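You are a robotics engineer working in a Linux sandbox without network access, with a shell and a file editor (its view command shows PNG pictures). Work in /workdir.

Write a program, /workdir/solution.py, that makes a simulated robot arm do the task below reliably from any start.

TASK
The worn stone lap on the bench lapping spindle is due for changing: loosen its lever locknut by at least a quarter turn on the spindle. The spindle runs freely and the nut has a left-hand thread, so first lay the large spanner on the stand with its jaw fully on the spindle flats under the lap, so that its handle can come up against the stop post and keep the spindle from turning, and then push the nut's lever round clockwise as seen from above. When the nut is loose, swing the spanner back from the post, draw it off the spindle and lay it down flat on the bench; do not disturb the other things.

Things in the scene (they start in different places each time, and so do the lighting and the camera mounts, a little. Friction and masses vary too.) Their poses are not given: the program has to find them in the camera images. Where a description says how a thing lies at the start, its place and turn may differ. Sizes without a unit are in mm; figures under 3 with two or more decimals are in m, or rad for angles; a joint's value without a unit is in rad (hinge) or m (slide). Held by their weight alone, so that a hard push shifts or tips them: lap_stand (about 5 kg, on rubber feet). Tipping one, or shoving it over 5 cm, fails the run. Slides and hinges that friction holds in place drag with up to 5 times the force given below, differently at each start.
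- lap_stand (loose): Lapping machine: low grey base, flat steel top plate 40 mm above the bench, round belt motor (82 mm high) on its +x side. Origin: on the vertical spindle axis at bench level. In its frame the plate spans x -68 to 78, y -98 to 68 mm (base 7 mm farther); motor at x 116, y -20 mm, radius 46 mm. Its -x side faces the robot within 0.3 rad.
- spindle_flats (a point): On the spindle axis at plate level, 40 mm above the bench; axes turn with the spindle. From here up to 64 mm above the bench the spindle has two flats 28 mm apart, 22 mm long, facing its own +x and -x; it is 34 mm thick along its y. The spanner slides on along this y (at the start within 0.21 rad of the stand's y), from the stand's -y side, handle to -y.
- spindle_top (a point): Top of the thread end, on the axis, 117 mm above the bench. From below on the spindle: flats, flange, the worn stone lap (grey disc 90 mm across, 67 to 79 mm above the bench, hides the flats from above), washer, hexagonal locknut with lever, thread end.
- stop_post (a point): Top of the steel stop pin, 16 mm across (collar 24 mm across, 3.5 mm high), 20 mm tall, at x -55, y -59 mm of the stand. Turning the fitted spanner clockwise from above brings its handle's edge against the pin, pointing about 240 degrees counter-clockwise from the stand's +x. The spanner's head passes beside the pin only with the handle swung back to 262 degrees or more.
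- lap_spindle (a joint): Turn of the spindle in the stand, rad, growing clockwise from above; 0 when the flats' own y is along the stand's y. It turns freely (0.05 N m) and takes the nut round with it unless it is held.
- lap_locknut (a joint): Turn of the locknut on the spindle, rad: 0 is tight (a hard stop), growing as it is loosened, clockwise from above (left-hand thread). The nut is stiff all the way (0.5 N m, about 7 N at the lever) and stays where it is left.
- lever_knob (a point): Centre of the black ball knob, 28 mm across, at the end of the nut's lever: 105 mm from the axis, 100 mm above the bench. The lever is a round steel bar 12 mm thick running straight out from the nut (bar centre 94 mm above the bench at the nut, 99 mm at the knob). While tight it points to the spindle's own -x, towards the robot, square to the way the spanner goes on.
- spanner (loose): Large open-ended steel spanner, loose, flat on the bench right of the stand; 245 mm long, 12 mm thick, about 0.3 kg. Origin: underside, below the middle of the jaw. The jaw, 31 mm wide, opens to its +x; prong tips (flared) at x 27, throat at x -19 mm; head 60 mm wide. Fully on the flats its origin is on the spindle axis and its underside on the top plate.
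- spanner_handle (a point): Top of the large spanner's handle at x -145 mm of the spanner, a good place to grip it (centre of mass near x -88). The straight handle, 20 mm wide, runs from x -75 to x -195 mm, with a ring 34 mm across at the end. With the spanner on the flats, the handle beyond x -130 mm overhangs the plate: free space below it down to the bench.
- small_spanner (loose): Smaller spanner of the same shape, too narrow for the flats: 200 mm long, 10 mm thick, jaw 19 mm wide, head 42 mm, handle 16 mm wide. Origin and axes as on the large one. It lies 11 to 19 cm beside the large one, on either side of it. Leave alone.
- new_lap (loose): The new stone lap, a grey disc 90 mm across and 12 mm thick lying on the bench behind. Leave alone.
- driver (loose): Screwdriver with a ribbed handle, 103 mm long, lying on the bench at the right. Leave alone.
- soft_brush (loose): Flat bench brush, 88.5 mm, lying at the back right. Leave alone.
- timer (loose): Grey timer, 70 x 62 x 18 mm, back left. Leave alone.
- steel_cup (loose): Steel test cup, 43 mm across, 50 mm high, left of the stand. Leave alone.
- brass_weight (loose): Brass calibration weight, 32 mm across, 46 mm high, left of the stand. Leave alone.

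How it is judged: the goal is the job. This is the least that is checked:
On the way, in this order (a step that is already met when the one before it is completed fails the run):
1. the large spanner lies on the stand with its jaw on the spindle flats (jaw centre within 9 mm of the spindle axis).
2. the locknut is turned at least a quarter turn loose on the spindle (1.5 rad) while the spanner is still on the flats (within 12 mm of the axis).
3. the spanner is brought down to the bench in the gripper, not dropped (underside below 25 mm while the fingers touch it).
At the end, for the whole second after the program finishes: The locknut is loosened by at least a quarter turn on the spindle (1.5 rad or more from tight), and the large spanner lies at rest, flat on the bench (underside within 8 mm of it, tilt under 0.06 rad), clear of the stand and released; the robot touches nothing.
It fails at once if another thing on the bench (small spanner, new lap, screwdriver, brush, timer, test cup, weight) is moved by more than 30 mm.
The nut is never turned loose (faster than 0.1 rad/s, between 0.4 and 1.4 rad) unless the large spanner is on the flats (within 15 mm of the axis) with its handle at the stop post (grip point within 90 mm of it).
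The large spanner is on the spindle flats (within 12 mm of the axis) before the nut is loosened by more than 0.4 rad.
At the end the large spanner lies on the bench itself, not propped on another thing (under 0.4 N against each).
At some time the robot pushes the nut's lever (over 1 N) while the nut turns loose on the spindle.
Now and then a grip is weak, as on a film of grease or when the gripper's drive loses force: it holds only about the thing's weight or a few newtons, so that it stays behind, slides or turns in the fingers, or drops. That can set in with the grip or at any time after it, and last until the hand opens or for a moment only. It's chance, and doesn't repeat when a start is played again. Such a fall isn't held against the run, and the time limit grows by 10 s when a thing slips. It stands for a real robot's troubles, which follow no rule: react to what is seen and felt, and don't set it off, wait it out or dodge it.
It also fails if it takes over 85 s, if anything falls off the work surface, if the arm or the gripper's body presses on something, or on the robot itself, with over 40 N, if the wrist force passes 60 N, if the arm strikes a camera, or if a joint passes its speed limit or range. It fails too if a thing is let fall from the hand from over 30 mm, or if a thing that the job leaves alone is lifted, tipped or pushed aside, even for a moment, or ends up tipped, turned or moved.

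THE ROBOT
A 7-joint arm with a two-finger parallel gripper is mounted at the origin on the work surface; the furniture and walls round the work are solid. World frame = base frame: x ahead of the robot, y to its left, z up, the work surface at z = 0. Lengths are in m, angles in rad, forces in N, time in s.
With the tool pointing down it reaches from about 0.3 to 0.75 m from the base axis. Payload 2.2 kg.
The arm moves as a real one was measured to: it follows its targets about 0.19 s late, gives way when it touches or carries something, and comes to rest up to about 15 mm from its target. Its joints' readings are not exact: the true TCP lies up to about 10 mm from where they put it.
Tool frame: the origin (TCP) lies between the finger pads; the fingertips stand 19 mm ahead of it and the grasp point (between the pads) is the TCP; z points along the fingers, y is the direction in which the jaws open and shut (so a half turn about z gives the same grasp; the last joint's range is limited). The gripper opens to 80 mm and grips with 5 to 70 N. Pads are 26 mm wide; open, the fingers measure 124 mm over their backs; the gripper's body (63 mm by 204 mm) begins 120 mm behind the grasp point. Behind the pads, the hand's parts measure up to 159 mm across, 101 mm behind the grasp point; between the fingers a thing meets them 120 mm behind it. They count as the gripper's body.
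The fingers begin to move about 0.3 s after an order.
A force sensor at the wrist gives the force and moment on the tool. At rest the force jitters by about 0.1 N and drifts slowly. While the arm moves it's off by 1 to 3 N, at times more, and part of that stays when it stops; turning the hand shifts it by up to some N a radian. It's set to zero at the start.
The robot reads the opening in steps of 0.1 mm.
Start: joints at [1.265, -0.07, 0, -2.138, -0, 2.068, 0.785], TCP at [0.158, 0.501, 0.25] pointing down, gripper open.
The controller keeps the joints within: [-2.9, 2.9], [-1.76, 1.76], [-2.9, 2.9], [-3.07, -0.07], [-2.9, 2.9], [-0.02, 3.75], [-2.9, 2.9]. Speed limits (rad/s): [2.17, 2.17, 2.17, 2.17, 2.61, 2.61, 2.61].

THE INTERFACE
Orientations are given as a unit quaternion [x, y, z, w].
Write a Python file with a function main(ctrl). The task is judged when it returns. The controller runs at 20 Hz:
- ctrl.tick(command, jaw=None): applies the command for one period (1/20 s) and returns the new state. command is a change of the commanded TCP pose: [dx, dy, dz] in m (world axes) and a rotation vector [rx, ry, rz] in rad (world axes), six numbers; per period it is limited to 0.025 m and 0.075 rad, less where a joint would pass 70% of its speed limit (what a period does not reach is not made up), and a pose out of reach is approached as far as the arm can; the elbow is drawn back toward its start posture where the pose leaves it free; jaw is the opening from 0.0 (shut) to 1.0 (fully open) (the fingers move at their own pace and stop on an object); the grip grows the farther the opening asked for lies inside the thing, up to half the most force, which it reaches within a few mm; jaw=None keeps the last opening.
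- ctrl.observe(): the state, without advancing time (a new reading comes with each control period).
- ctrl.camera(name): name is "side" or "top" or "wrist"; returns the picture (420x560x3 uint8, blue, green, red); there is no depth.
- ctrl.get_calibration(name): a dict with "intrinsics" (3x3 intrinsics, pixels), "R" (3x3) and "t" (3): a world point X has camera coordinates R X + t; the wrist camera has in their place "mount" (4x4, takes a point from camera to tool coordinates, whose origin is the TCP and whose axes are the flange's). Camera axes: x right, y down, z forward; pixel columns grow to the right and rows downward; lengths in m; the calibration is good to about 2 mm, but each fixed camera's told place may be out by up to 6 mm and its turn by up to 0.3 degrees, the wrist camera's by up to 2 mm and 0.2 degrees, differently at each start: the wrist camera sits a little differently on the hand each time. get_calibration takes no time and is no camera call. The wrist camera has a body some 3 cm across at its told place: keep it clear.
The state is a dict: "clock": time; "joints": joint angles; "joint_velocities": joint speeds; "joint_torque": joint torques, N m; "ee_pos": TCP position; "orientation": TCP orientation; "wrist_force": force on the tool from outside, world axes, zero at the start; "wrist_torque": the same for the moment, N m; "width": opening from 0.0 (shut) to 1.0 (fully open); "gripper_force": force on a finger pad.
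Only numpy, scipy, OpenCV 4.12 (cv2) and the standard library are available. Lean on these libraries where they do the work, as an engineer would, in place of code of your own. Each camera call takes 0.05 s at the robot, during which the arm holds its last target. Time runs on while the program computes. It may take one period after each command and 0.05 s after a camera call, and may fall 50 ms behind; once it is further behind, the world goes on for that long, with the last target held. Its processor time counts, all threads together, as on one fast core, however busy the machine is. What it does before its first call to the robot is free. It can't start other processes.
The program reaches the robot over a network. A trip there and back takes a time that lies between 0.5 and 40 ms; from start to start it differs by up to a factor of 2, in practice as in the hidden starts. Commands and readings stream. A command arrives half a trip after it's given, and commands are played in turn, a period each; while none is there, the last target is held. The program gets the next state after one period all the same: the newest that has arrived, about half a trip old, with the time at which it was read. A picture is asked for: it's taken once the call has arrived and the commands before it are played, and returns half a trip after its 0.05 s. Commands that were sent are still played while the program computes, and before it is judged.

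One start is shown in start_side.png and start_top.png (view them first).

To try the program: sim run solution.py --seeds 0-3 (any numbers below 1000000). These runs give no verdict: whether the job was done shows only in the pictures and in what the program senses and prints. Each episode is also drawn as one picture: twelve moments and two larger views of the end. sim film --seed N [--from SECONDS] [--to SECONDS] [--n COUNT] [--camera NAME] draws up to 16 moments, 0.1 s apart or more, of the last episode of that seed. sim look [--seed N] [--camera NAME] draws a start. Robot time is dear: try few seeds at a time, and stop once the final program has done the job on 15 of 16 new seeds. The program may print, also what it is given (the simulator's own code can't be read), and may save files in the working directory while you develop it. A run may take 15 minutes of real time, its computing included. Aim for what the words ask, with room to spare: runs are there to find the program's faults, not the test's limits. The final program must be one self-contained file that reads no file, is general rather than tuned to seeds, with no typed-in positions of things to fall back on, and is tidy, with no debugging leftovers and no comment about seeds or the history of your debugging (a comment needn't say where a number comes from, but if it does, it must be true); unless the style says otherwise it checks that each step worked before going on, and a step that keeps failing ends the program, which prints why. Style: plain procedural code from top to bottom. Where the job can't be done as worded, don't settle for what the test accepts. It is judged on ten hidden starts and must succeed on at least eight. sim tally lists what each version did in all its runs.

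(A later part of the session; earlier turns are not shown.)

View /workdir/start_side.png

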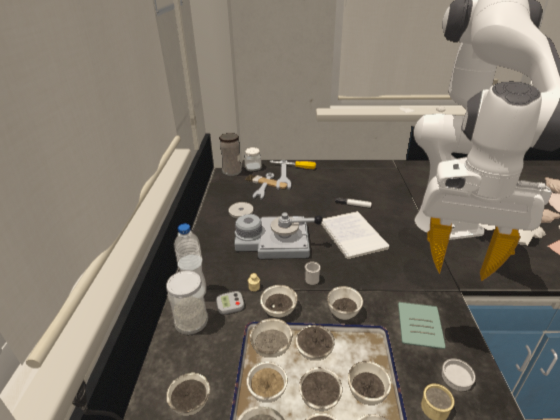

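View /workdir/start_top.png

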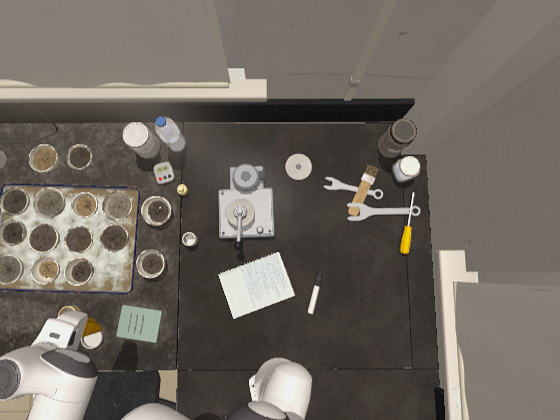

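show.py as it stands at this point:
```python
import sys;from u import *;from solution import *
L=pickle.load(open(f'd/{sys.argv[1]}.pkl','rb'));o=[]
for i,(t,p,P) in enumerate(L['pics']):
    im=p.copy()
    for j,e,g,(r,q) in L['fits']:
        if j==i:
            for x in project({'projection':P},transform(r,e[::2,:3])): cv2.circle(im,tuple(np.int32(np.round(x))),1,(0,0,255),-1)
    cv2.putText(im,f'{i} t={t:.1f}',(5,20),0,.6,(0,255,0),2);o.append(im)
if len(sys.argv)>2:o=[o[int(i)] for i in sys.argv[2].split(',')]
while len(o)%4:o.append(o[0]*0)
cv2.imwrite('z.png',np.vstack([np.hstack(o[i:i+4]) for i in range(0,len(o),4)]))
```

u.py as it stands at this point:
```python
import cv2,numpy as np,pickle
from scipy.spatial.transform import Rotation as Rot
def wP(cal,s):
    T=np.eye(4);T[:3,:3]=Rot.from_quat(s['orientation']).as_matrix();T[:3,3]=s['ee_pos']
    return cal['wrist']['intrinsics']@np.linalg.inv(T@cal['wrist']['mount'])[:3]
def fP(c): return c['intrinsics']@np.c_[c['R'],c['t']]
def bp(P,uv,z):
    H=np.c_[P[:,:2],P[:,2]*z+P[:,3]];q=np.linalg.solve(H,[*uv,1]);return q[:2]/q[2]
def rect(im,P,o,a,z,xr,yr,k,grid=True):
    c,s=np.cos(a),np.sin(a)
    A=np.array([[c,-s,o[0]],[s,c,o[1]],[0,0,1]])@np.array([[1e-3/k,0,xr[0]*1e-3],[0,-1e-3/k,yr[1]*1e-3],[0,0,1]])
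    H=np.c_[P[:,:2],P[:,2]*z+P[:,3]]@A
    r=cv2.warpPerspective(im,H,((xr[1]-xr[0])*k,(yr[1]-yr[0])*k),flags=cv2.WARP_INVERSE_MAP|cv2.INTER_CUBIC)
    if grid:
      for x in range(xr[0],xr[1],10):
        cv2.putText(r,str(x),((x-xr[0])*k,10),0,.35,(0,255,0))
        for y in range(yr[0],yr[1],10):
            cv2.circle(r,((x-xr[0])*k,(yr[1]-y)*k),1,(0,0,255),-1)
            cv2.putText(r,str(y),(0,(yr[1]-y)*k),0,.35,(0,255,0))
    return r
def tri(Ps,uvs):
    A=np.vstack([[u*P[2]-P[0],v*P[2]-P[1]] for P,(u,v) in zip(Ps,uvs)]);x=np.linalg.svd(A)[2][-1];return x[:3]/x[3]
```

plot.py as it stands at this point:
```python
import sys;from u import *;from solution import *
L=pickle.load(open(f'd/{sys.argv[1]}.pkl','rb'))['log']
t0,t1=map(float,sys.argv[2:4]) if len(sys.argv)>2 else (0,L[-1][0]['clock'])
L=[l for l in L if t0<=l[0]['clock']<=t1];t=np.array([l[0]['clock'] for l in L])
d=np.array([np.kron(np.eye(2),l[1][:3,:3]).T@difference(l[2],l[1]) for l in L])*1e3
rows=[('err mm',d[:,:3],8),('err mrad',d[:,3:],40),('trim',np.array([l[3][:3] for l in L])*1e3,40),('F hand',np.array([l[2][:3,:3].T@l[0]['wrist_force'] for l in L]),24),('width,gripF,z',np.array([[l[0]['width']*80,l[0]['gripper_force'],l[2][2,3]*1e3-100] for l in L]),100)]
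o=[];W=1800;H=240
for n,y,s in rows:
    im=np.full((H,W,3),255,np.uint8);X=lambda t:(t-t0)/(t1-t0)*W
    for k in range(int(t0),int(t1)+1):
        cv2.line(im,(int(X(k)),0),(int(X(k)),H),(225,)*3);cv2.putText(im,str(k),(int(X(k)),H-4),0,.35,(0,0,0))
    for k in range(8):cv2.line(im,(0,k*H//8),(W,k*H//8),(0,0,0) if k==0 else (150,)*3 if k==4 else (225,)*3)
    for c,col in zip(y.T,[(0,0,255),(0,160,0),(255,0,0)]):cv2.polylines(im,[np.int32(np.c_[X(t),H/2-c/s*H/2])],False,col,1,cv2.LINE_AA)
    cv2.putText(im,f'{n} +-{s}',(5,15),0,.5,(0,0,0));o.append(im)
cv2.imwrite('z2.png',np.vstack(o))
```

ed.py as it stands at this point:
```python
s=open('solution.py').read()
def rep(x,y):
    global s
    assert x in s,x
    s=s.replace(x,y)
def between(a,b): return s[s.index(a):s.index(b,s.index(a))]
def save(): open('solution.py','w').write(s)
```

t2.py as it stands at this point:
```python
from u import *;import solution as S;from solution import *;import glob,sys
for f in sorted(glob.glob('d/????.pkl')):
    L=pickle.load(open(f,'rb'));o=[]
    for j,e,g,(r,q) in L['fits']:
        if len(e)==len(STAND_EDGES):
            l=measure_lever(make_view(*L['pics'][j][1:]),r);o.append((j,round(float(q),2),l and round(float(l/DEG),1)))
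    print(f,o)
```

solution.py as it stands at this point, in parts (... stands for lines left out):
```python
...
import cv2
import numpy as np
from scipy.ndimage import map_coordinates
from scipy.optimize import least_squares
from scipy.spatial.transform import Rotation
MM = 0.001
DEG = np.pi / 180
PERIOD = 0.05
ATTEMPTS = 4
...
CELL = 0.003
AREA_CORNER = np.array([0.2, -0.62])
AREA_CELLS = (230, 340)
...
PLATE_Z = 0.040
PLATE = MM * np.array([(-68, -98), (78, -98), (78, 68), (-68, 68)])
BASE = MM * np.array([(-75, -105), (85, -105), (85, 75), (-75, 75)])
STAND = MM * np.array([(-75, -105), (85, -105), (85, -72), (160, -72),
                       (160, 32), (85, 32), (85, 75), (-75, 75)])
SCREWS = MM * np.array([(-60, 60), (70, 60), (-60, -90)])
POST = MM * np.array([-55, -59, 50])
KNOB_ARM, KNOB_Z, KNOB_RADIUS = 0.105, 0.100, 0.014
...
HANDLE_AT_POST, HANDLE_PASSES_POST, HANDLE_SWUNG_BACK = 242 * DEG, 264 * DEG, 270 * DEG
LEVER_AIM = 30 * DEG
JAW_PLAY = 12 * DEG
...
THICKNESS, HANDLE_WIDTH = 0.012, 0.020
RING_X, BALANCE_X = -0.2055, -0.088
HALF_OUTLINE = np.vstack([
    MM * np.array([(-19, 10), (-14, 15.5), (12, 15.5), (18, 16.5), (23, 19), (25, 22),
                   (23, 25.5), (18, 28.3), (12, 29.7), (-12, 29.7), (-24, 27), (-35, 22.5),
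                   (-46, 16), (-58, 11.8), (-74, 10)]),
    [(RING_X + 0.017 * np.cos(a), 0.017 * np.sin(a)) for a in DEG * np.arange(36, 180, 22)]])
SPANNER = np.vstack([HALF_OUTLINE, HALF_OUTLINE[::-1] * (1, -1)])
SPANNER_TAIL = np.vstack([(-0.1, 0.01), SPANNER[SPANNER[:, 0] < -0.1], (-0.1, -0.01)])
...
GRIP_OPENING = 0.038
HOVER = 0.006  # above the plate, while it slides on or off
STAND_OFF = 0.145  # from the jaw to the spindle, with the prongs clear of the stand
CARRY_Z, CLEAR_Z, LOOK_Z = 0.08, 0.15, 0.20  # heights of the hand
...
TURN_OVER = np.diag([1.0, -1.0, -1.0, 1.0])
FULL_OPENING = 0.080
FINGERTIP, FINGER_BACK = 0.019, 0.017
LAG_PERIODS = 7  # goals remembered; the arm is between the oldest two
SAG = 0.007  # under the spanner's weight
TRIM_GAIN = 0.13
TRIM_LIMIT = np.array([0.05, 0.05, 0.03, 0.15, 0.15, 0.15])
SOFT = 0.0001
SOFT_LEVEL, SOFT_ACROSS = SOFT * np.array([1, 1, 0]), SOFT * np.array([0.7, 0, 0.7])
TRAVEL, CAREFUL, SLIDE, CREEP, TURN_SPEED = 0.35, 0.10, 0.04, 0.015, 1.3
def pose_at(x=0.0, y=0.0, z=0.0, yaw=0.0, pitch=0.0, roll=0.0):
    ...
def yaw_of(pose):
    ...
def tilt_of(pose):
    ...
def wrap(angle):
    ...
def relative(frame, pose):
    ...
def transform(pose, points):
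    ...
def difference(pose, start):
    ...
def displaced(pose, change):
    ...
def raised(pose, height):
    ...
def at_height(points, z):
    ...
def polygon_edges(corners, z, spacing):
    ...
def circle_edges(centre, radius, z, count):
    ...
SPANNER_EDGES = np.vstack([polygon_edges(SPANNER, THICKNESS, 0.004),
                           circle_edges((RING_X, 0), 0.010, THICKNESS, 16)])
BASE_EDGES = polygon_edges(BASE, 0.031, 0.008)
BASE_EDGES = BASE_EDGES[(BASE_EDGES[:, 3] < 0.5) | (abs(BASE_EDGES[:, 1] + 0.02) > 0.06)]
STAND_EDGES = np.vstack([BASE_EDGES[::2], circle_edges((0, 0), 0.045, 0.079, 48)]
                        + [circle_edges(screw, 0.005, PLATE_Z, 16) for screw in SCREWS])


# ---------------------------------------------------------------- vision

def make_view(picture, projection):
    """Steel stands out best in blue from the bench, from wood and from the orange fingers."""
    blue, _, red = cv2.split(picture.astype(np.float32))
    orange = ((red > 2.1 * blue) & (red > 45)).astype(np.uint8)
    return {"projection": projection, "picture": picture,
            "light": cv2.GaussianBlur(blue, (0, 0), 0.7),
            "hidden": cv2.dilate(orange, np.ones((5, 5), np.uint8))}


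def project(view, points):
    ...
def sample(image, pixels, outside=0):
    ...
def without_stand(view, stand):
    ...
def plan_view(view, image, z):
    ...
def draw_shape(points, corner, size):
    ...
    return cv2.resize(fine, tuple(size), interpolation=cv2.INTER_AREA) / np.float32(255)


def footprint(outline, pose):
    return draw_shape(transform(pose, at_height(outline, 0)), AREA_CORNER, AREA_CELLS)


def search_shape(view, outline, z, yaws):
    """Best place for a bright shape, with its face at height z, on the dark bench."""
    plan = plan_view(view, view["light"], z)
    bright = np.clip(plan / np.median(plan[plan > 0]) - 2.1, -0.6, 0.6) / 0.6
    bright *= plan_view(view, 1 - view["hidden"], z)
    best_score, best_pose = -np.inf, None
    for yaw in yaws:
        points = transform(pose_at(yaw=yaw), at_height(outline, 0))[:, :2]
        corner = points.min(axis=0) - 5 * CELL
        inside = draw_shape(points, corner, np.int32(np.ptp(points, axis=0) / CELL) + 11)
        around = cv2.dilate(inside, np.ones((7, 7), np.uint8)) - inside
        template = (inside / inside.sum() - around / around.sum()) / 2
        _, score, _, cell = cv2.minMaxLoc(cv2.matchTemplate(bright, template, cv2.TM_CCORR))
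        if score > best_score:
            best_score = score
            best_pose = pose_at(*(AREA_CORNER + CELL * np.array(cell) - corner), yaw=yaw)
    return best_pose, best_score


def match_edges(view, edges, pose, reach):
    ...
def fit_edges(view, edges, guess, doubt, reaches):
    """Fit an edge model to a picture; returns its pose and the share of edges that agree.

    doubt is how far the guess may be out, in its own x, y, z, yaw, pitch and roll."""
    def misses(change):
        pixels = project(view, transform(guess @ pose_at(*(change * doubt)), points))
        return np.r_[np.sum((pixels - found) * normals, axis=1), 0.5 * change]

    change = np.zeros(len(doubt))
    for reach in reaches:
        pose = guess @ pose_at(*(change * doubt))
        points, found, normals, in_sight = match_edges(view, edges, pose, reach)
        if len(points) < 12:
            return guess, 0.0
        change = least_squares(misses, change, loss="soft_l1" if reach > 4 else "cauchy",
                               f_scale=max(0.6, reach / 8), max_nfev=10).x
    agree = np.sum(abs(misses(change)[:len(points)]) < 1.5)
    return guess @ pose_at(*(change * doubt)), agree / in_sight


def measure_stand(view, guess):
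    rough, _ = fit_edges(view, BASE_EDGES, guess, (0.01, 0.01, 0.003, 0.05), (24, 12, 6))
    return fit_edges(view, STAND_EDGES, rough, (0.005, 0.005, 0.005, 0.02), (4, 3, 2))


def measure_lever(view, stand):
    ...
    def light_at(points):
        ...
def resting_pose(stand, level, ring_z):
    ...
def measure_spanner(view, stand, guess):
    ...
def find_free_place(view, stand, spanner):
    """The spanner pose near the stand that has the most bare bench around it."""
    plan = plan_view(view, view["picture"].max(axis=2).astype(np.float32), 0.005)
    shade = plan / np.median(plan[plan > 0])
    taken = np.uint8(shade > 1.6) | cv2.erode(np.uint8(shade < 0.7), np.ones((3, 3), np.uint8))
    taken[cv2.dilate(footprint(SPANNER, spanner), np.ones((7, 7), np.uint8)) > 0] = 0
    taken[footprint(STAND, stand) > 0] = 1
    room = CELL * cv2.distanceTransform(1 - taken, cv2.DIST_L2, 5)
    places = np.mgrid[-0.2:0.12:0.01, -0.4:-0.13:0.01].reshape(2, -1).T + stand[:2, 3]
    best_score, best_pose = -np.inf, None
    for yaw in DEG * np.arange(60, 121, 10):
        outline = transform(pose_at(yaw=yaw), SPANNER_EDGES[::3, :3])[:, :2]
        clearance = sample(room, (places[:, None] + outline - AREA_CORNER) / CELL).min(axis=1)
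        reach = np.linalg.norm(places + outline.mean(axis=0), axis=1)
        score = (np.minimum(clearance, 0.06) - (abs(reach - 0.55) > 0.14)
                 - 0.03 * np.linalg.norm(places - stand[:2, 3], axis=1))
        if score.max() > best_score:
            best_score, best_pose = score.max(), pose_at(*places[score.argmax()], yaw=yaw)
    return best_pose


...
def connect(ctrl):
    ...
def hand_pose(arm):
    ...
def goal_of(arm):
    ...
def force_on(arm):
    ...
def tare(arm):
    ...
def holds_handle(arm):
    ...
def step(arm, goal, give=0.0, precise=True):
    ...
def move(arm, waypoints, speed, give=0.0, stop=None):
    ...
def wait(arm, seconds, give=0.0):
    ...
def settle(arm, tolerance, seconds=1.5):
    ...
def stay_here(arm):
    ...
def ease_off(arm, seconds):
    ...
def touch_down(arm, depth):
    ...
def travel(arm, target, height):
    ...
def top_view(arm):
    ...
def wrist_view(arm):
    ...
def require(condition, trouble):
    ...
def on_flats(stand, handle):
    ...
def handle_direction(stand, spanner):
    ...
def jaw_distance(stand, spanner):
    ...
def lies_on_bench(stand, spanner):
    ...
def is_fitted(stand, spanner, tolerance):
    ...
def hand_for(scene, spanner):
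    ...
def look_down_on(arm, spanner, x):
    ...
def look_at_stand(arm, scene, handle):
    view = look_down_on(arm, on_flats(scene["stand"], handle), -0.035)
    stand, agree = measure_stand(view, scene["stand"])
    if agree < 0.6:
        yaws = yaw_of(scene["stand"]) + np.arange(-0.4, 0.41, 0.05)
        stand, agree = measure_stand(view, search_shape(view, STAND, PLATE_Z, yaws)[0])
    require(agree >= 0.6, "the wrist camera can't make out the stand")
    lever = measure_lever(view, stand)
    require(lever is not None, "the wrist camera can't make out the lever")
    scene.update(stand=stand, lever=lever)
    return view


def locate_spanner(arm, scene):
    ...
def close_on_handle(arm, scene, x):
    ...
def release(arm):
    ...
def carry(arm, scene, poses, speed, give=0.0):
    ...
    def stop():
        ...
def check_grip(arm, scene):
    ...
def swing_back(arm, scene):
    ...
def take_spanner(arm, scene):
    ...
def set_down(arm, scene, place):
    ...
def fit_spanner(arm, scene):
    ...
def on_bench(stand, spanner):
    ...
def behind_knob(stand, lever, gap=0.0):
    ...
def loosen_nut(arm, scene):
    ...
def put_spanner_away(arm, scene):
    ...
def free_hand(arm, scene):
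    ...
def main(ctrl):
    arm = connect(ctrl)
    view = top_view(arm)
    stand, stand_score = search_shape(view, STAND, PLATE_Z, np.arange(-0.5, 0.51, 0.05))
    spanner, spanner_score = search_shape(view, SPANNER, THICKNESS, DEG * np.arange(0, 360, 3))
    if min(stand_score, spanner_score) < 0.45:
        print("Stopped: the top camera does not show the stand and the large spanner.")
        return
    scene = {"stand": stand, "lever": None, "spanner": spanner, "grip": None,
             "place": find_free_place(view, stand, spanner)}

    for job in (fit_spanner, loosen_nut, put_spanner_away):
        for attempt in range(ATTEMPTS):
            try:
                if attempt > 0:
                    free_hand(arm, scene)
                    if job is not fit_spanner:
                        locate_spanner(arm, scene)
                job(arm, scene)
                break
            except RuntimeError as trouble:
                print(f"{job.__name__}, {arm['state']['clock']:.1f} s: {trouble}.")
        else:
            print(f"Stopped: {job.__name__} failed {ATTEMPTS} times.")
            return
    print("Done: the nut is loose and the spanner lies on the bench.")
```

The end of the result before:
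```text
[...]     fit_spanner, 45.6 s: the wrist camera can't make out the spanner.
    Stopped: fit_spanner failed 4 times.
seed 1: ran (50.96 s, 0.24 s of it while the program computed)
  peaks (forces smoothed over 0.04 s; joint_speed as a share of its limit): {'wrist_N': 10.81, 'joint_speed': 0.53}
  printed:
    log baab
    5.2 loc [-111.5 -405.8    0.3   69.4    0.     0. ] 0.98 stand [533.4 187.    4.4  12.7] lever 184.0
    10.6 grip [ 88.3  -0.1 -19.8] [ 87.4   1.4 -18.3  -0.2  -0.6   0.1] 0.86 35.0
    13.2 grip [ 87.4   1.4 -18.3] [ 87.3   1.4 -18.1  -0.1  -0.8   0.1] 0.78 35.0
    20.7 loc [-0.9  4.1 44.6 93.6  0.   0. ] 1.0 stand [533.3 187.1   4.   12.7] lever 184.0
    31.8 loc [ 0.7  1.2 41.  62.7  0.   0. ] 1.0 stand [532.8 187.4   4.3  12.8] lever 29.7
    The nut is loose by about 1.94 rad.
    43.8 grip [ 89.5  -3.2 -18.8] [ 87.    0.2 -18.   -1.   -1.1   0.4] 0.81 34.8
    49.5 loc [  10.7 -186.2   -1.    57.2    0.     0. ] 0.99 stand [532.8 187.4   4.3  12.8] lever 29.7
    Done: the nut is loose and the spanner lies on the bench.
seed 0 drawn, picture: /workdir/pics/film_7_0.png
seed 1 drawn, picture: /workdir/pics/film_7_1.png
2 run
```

```bash
cd /workdir; python3 show.py baab 6,7,9,11; cp z.png zb.png; python3 show.py b4d2 5,6,7,8; python3 -c "
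import cv2,numpy as np
cv2.imwrite('z.png',np.vstack([cv2.imread(f) for f in ('z.png','zb.png')]))
from u import *;from solution import *
L=pickle.load(open('d/b4d2.pkl','rb'))
for j,e,g,(r,q) in L['fits']:
  if j==6:print(len(e),g[:3,3].round(4),r[:3,3].round(4),tilt_of(r),q)
"; python3 plot.py baab
```

View /workdir/z.png

View /workdir/z2.png

```text
69 [0.5817 0.1795 0.0057] [0.5822 0.1796 0.004 ] 1.4901161193847656e-08 0.921875
131 [0.5822 0.1796 0.004 ] [0.582  0.1798 0.0056] 2.1073424255447017e-08 0.9534883720930233
40 [0.582  0.1798 0.0056] [0.5815 0.1799 0.0086] 2.1073424255447017e-08 0.8
181 [0.5817 0.1795 0.0457] [0.5865 0.1876 0.054 ] 1.4901161193847656e-08 0.8192771084337349
181 [0.5014 0.0391 0.0056] [0.5033 0.0373 0.0065] 0.02954191271536612 0.16759776536312848
181 [0.5104 0.0481 0.0186] [0.5068 0.0441 0.019 ] 0.009358209131569624 0.18181818181818182
181 [0.5194 0.0571 0.0326] [0.5066 0.0488 0.0322] 0.01809575441180259 0.20348837209302326
181 [0.5254 0.0631 0.0456] [0.51   0.0551 0.0454] 0.016071979200435873 0.20710059171597633
```

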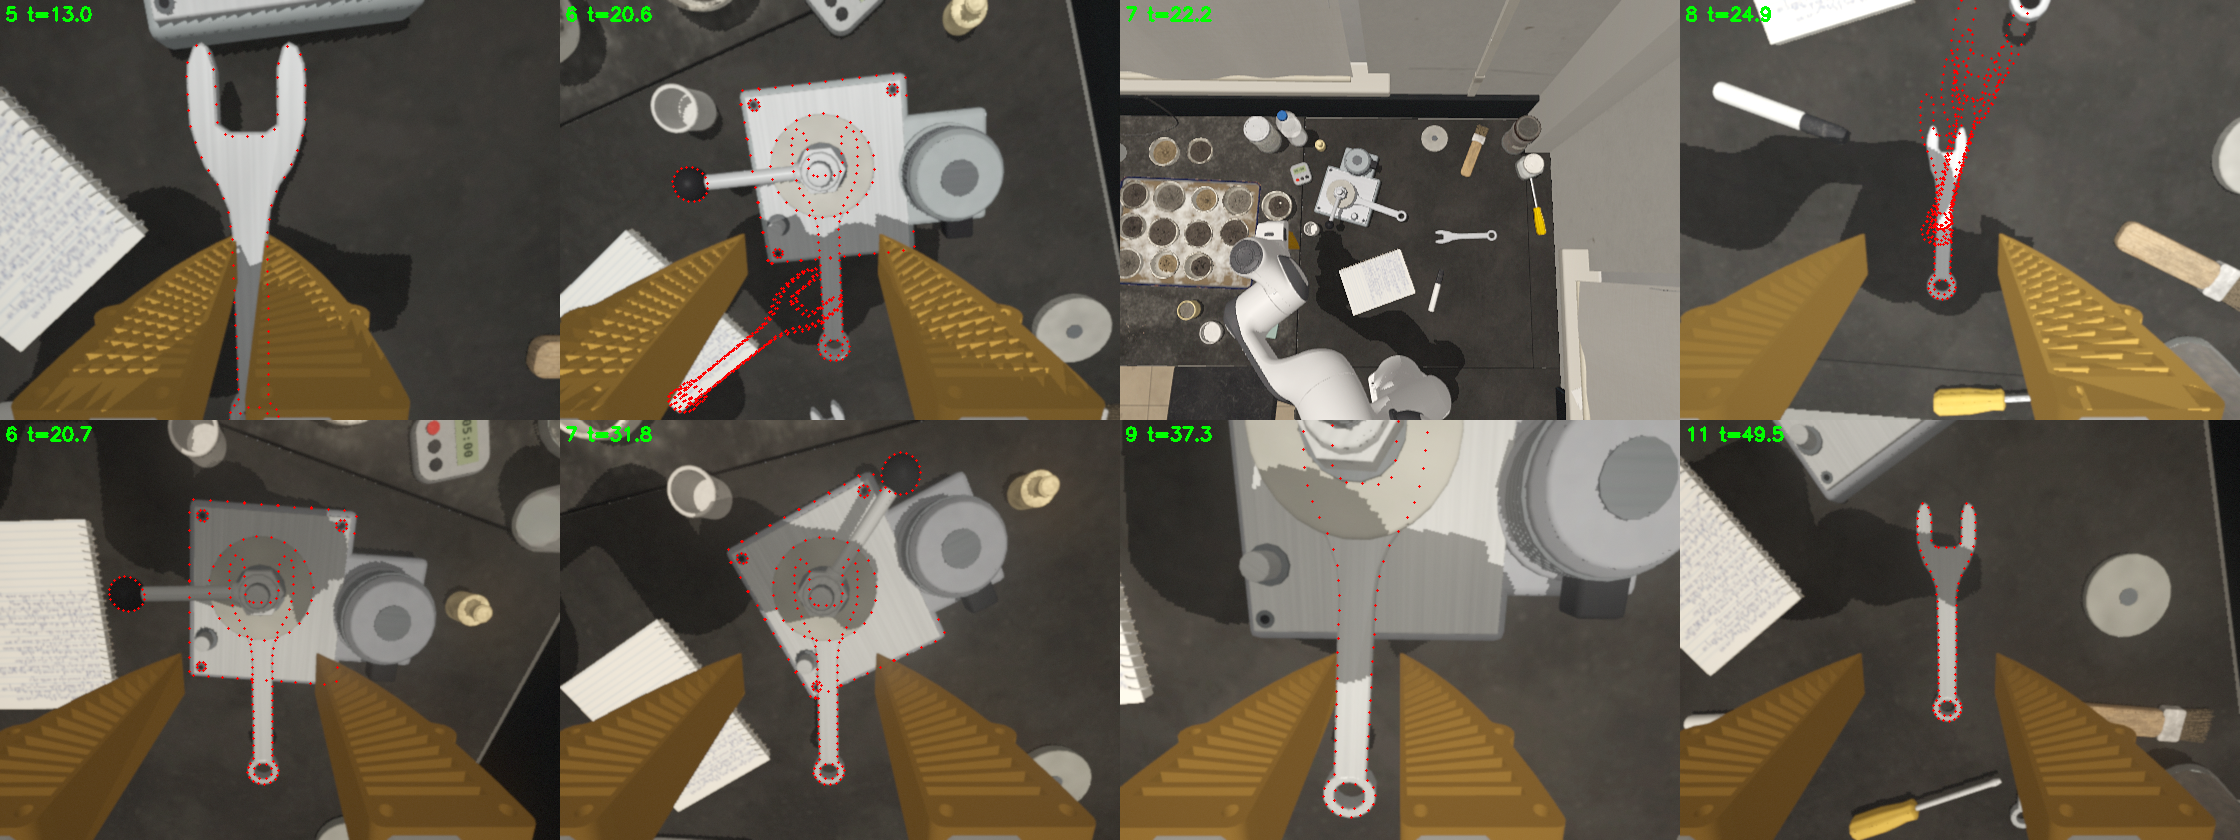

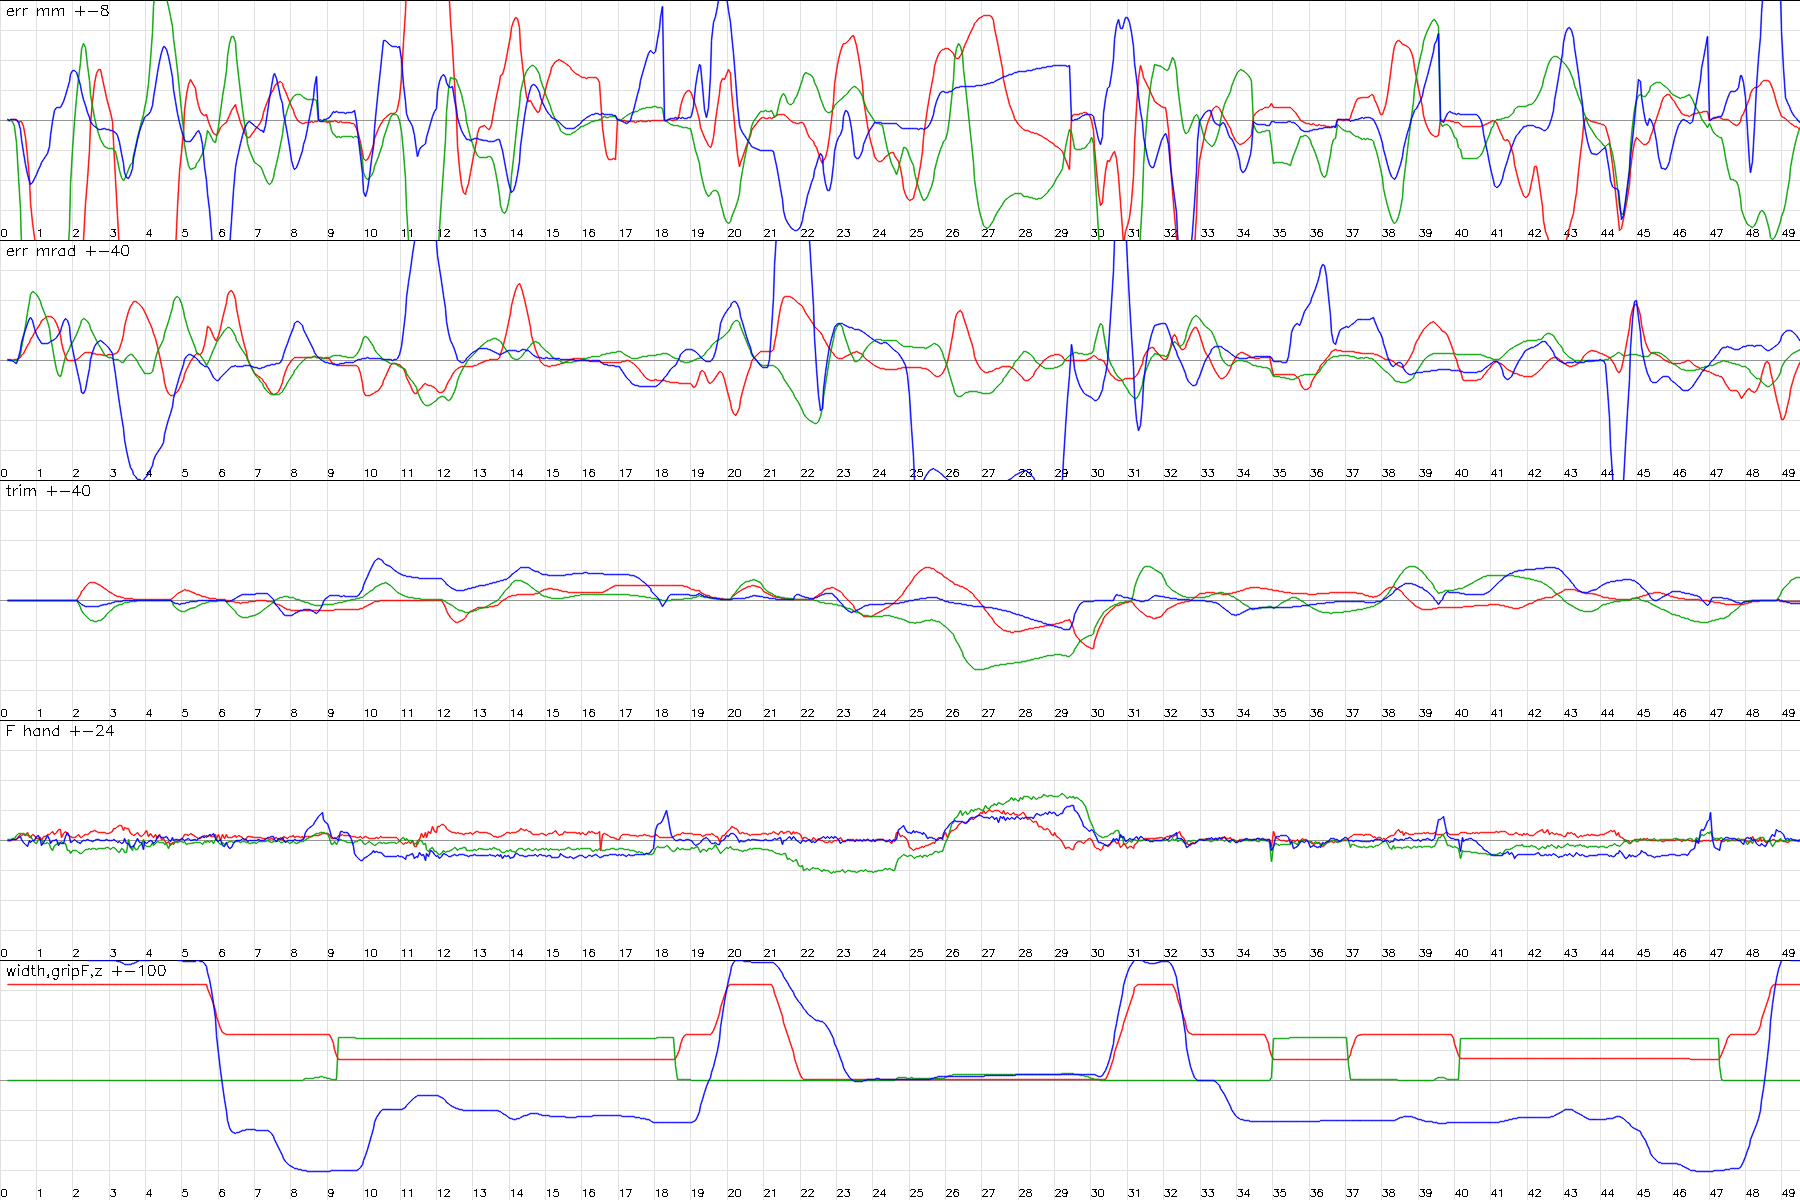

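```bash
cd /workdir; python3 - <<'E'
from ed import *
rep(between("def search_shape","    best_score, best_pose"),'''def bright_areas(view, z):
    """Plan of the level z: 1 where it is much brighter than the bench, -1 on the bench."""
    plan = plan_view(view, view["light"], z)
    return np.clip(plan / np.median(plan[plan > 0]) - 2.1, -0.6, 0.6) / 0.6


def bright_strips(view, z):
    """Plan of the level z: 1 on narrow bright things, lit or in shadow, 0 where unseen."""
    plan = np.log(plan_view(view, view["light"], z) + 10)
    ridge = cv2.morphologyEx(plan, cv2.MORPH_TOPHAT, np.ones((17, 17), np.uint8))
    return (np.clip(ridge / 0.35, 0, 2) - 1) * plan_view(view, 1 - view["hidden"], z)


def search_shape(bright, outline, yaws):
    """Best pose for a shape in a plan, and its score (1 is a perfect match)."""
''')
rep(between("    def misses(change)","def measure_stand"),'''    def pose_for(change):
        return guess @ pose_at(*(change[1:] * doubt))

    def misses(change):
        pixels = project(view, transform(pose_for(change), points))
        return np.r_[np.sum((pixels - found) * normals, axis=1) + 0.2 * change[0], 0.5 * change]

    change = np.zeros(1 + len(doubt))  # the first unknown is the glow that widens bright things
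    for reach in reaches:
        points, found, normals, in_sight = match_edges(view, edges, pose_for(change), reach)
        if len(points) < 12:
            return guess, 0.0
        change = least_squares(misses, change, loss="soft_l1" if reach > 4 else "cauchy",
                               f_scale=max(0.6, reach / 8), max_nfev=10).x
    return pose_for(change), np.sum(abs(misses(change)[:len(points)]) < 1.5) / in_sight


''')
rep("search_shape(view, STAND, PLATE_Z, ","search_shape(bright_areas(view, PLATE_Z), STAND, ")
save()
E
cat > t3.py <<'E'
from u import *;from solution import *;import glob,sys
np.set_printoptions(precision=1,suppress=True,linewidth=200)
R=[]
for f in sorted(glob.glob('d/????.pkl')):
    L=pickle.load(open(f,'rb'));seen=set()
    for j,e,g,(r,q) in L['fits']:
        if len(e)==len(STAND_EDGES): st=r
        if len(e)==len(SPANNER_EDGES) and q>.75 and j not in seen and tilt_of(r)<1e-4:
            seen.add(j);v=without_stand(make_view(*L['pics'][j][1:]),st)
            p,a=fit_edges(v,e,r,(.01,.01,.01,.05),(6,3,3));pt,at=fit_edges(v,e[e[:,0]<-.11],r,(.03,.03,.03,.05),(6,3,3))
            print(f,j,'full z',round(relative(st,p)[2,3]*1e3,1),round(a,2),'tail z',round(relative(st,pt)[2,3]*1e3,1),round(at,2))
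            if p[2,3]<.02:
                pts,fo,n,_=match_edges(v,e,p,3);row=np.full(len(e),np.nan)
                for x,y in zip(pts,fo):
                    i=np.argmin(np.linalg.norm(e[:,:3]-x,axis=1));w=np.linalg.solve(p,np.r_[bp(v['projection'],y,p[2,3]+.012),p[2,3]+.012,1])[:3];row[i]=(w-x)@e[i,3:]*1e3
                R.append(row)
m=np.nanmedian(R,0)
print(' '.join(f'({e[0]*1e3:.0f},{e[1]*1e3:.0f}):{x:.1f}' for e,x in zip(SPANNER_EDGES,m)))
E
python3 t3.py
```

```text
d/b4d2.pkl 2 full z -2.7 0.9 tail z -9.0 0.87
d/b4d2.pkl 3 full z -0.0 0.82 tail z 7.8 0.82
d/b4d2.pkl 6 full z 41.1 0.82 tail z 39.2 0.82
d/b4d2.pkl 9 full z 35.9 0.85 tail z 33.4 0.83
d/b4d2.pkl 12 full z 35.0 0.83 tail z 32.3 0.83
d/b4d2.pkl 15 full z 33.6 0.83 tail z 32.4 0.83
d/baab.pkl 2 full z -1.2 0.99 tail z 1.6 1.0
d/baab.pkl 3 full z -0.4 0.94 tail z 2.2 1.0
d/baab.pkl 6 full z 42.6 1.0 tail z 42.3 1.0
d/baab.pkl 7 full z 39.2 1.0 tail z 39.1 1.0
d/baab.pkl 8 full z 40.4 1.0 tail z 40.4 1.0
d/baab.pkl 9 full z 41.3 1.0 tail z 41.3 1.0
d/baab.pkl 11 full z -2.7 1.0 tail z -0.8 1.0
d/c990.pkl 2 full z 0.9 0.97 tail z 3.0 0.96
d/c990.pkl 3 full z 1.1 0.94 tail z 3.7 0.95
(-18,11):1.3 (-15,14):0.8 (-12,16):0.3 (-7,16):0.0 (-3,16):0.2 (1,16):0.2 (6,16):0.2 (10,16):0.3 (14,16):0.4 (16,16):0.1 (20,18):0.4 (24,20):0.4 (24,24):0.2 (20,27):0.1 (16,29):0.0 (14,29):0.1 (10,30):0.5 (6,30):0.4 (2,30):0.5 (-2,30):0.5 (-6,30):0.5 (-10,30):0.5 (-14,29):0.8 (-18,28):0.8 (-22,27):0.6 (-26,26):0.8 (-30,25):1.1 (-33,23):1.3 (-37,21):1.3 (-40,19):1.0 (-44,17):0.7 (-48,15):0.7 (-52,14):0.6 (-56,12):0.7 (-60,12):0.3 (-64,11):0.2 (-68,11):0.3 (-72,10):0.0 (-76,10):0.3 (-80,10):0.3 (-84,10):0.3 (-88,10):0.3 (-92,10):0.3 (-96,10):0.2 (-100,10):0.3 (-104,10):0.4 (-109,10):0.3 (-113,10):0.2 (-117,10):0.3 (-121,10):0.5 (-125,10):0.3 (-129,10):0.2 (-133,10):0.3 (-137,10):0.4 (-141,10):0.3 (-145,10):0.2 (-149,10):0.5 (-153,10):0.3 (-157,10):0.3 (-161,10):0.2 (-165,10):0.3 (-169,10):0.3 (-173,10):0.2 (-178,10):0.2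 (-182,10):0.2 (-186,10):0.6 (-190,10):0.6 (-193,11):0.6 (-195,13):0.9 (-198,15):0.6 (-201,16):0.4 (-204,17):0.3 (-207,17):-0.0 (-211,16):0.2 (-214,15):0.4 (-216,13):0.4 (-218,11):0.3 (-220,8):0.4 (-221,5):0.3 (-222,2):0.8 (-222,-2):0.7 (-221,-5):0.3 (-220,-8):0.2 (-218,-11):0.2 (-216,-13):0.2 (-214,-15):0.1 (-211,-16):0.0 (-207,-17):0.0 (-204,-17):-0.0 (-201,-16):0.3 (-198,-15):0.3 (-195,-13):0.3 (-193,-11):0.2 (-190,-10):0.4 (-186,-10):0.3 (-182,-10):0.4 (-178,-10):0.4 (-173,-10):0.4 (-169,-10):0.4 (-165,-10):0.5 (-161,-10):0.5 (-157,-10):0.5 (-153,-10):0.4 (-149,-10):0.4 (-145,-10):0.5 (-141,-10):0.4 (-137,-10):0.4 (-133,-10):0.6 (-129,-10):0.5 (-125,-10):0.2 (-121,-10):0.3 (-117,-10):0.4 (-113,-10):0.5 (-109,-10):0.6 (-104,-10):0.3 (-100,-10):0.3 (-96,-10):-0.0 (-92,-10):0.0 (-88,-10):0.3 (-84,-10):-0.0 (-80,-10):0.3 (-76,-10):-0.0 (-72,-10):-0.2 (-68,-11):-0.2 (-64,-11):-0.7 (-60,-12):0.0 (-56,-12):0.3 (-52,-14):0.3 (-48,-15):0.3 (-44,-17):0.3 (-40,-19):0.6 (-37,-21):1.1 (-33,-23):1.1 (-30,-25):0.8 (-26,-26):0.6 (-22,-27):0.5 (-18,-28):0.5 (-14,-29):0.7 (-10,-30):0.3 (-6,-30):0.3 (-2,-30):0.3 (2,-30):0.3 (6,-30):0.3 (10,-30):0.0 (14,-29):0.0 (16,-29):-0.0 (20,-27):-0.0 (24,-24):0.2 (24,-20):0.7 (20,-18):0.1 (16,-16):-0.2 (14,-16):0.3 (10,-16):0.0 (5,-16):-0.0 (1,-16):0.1 (-3,-16):0.2 (-8,-16):0.0 (-12,-16):0.2 (-15,-14):0.8 (-18,-11):1.2 (-19,-8):1.7 (-19,-4):1.5 (-19,0):1.6 (-19,4):1.5 (-19,8):1.3 (-195,0):0.2 (-196,4):-0.2 (-198,7):-0.2 (-202,9):-0.0 (-206,10):0.2 (-209,9):0.0 (-213,7):0.0 (-215,4):-0.0 (-216,0):-0.0 (-215,-4):-0.0 (-213,-7):0.2 (-209,-9):0.3 (-206,-10):0.3 (-202,-9):0.6 (-198,-7):0.3 (-196,-4):0.0
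```

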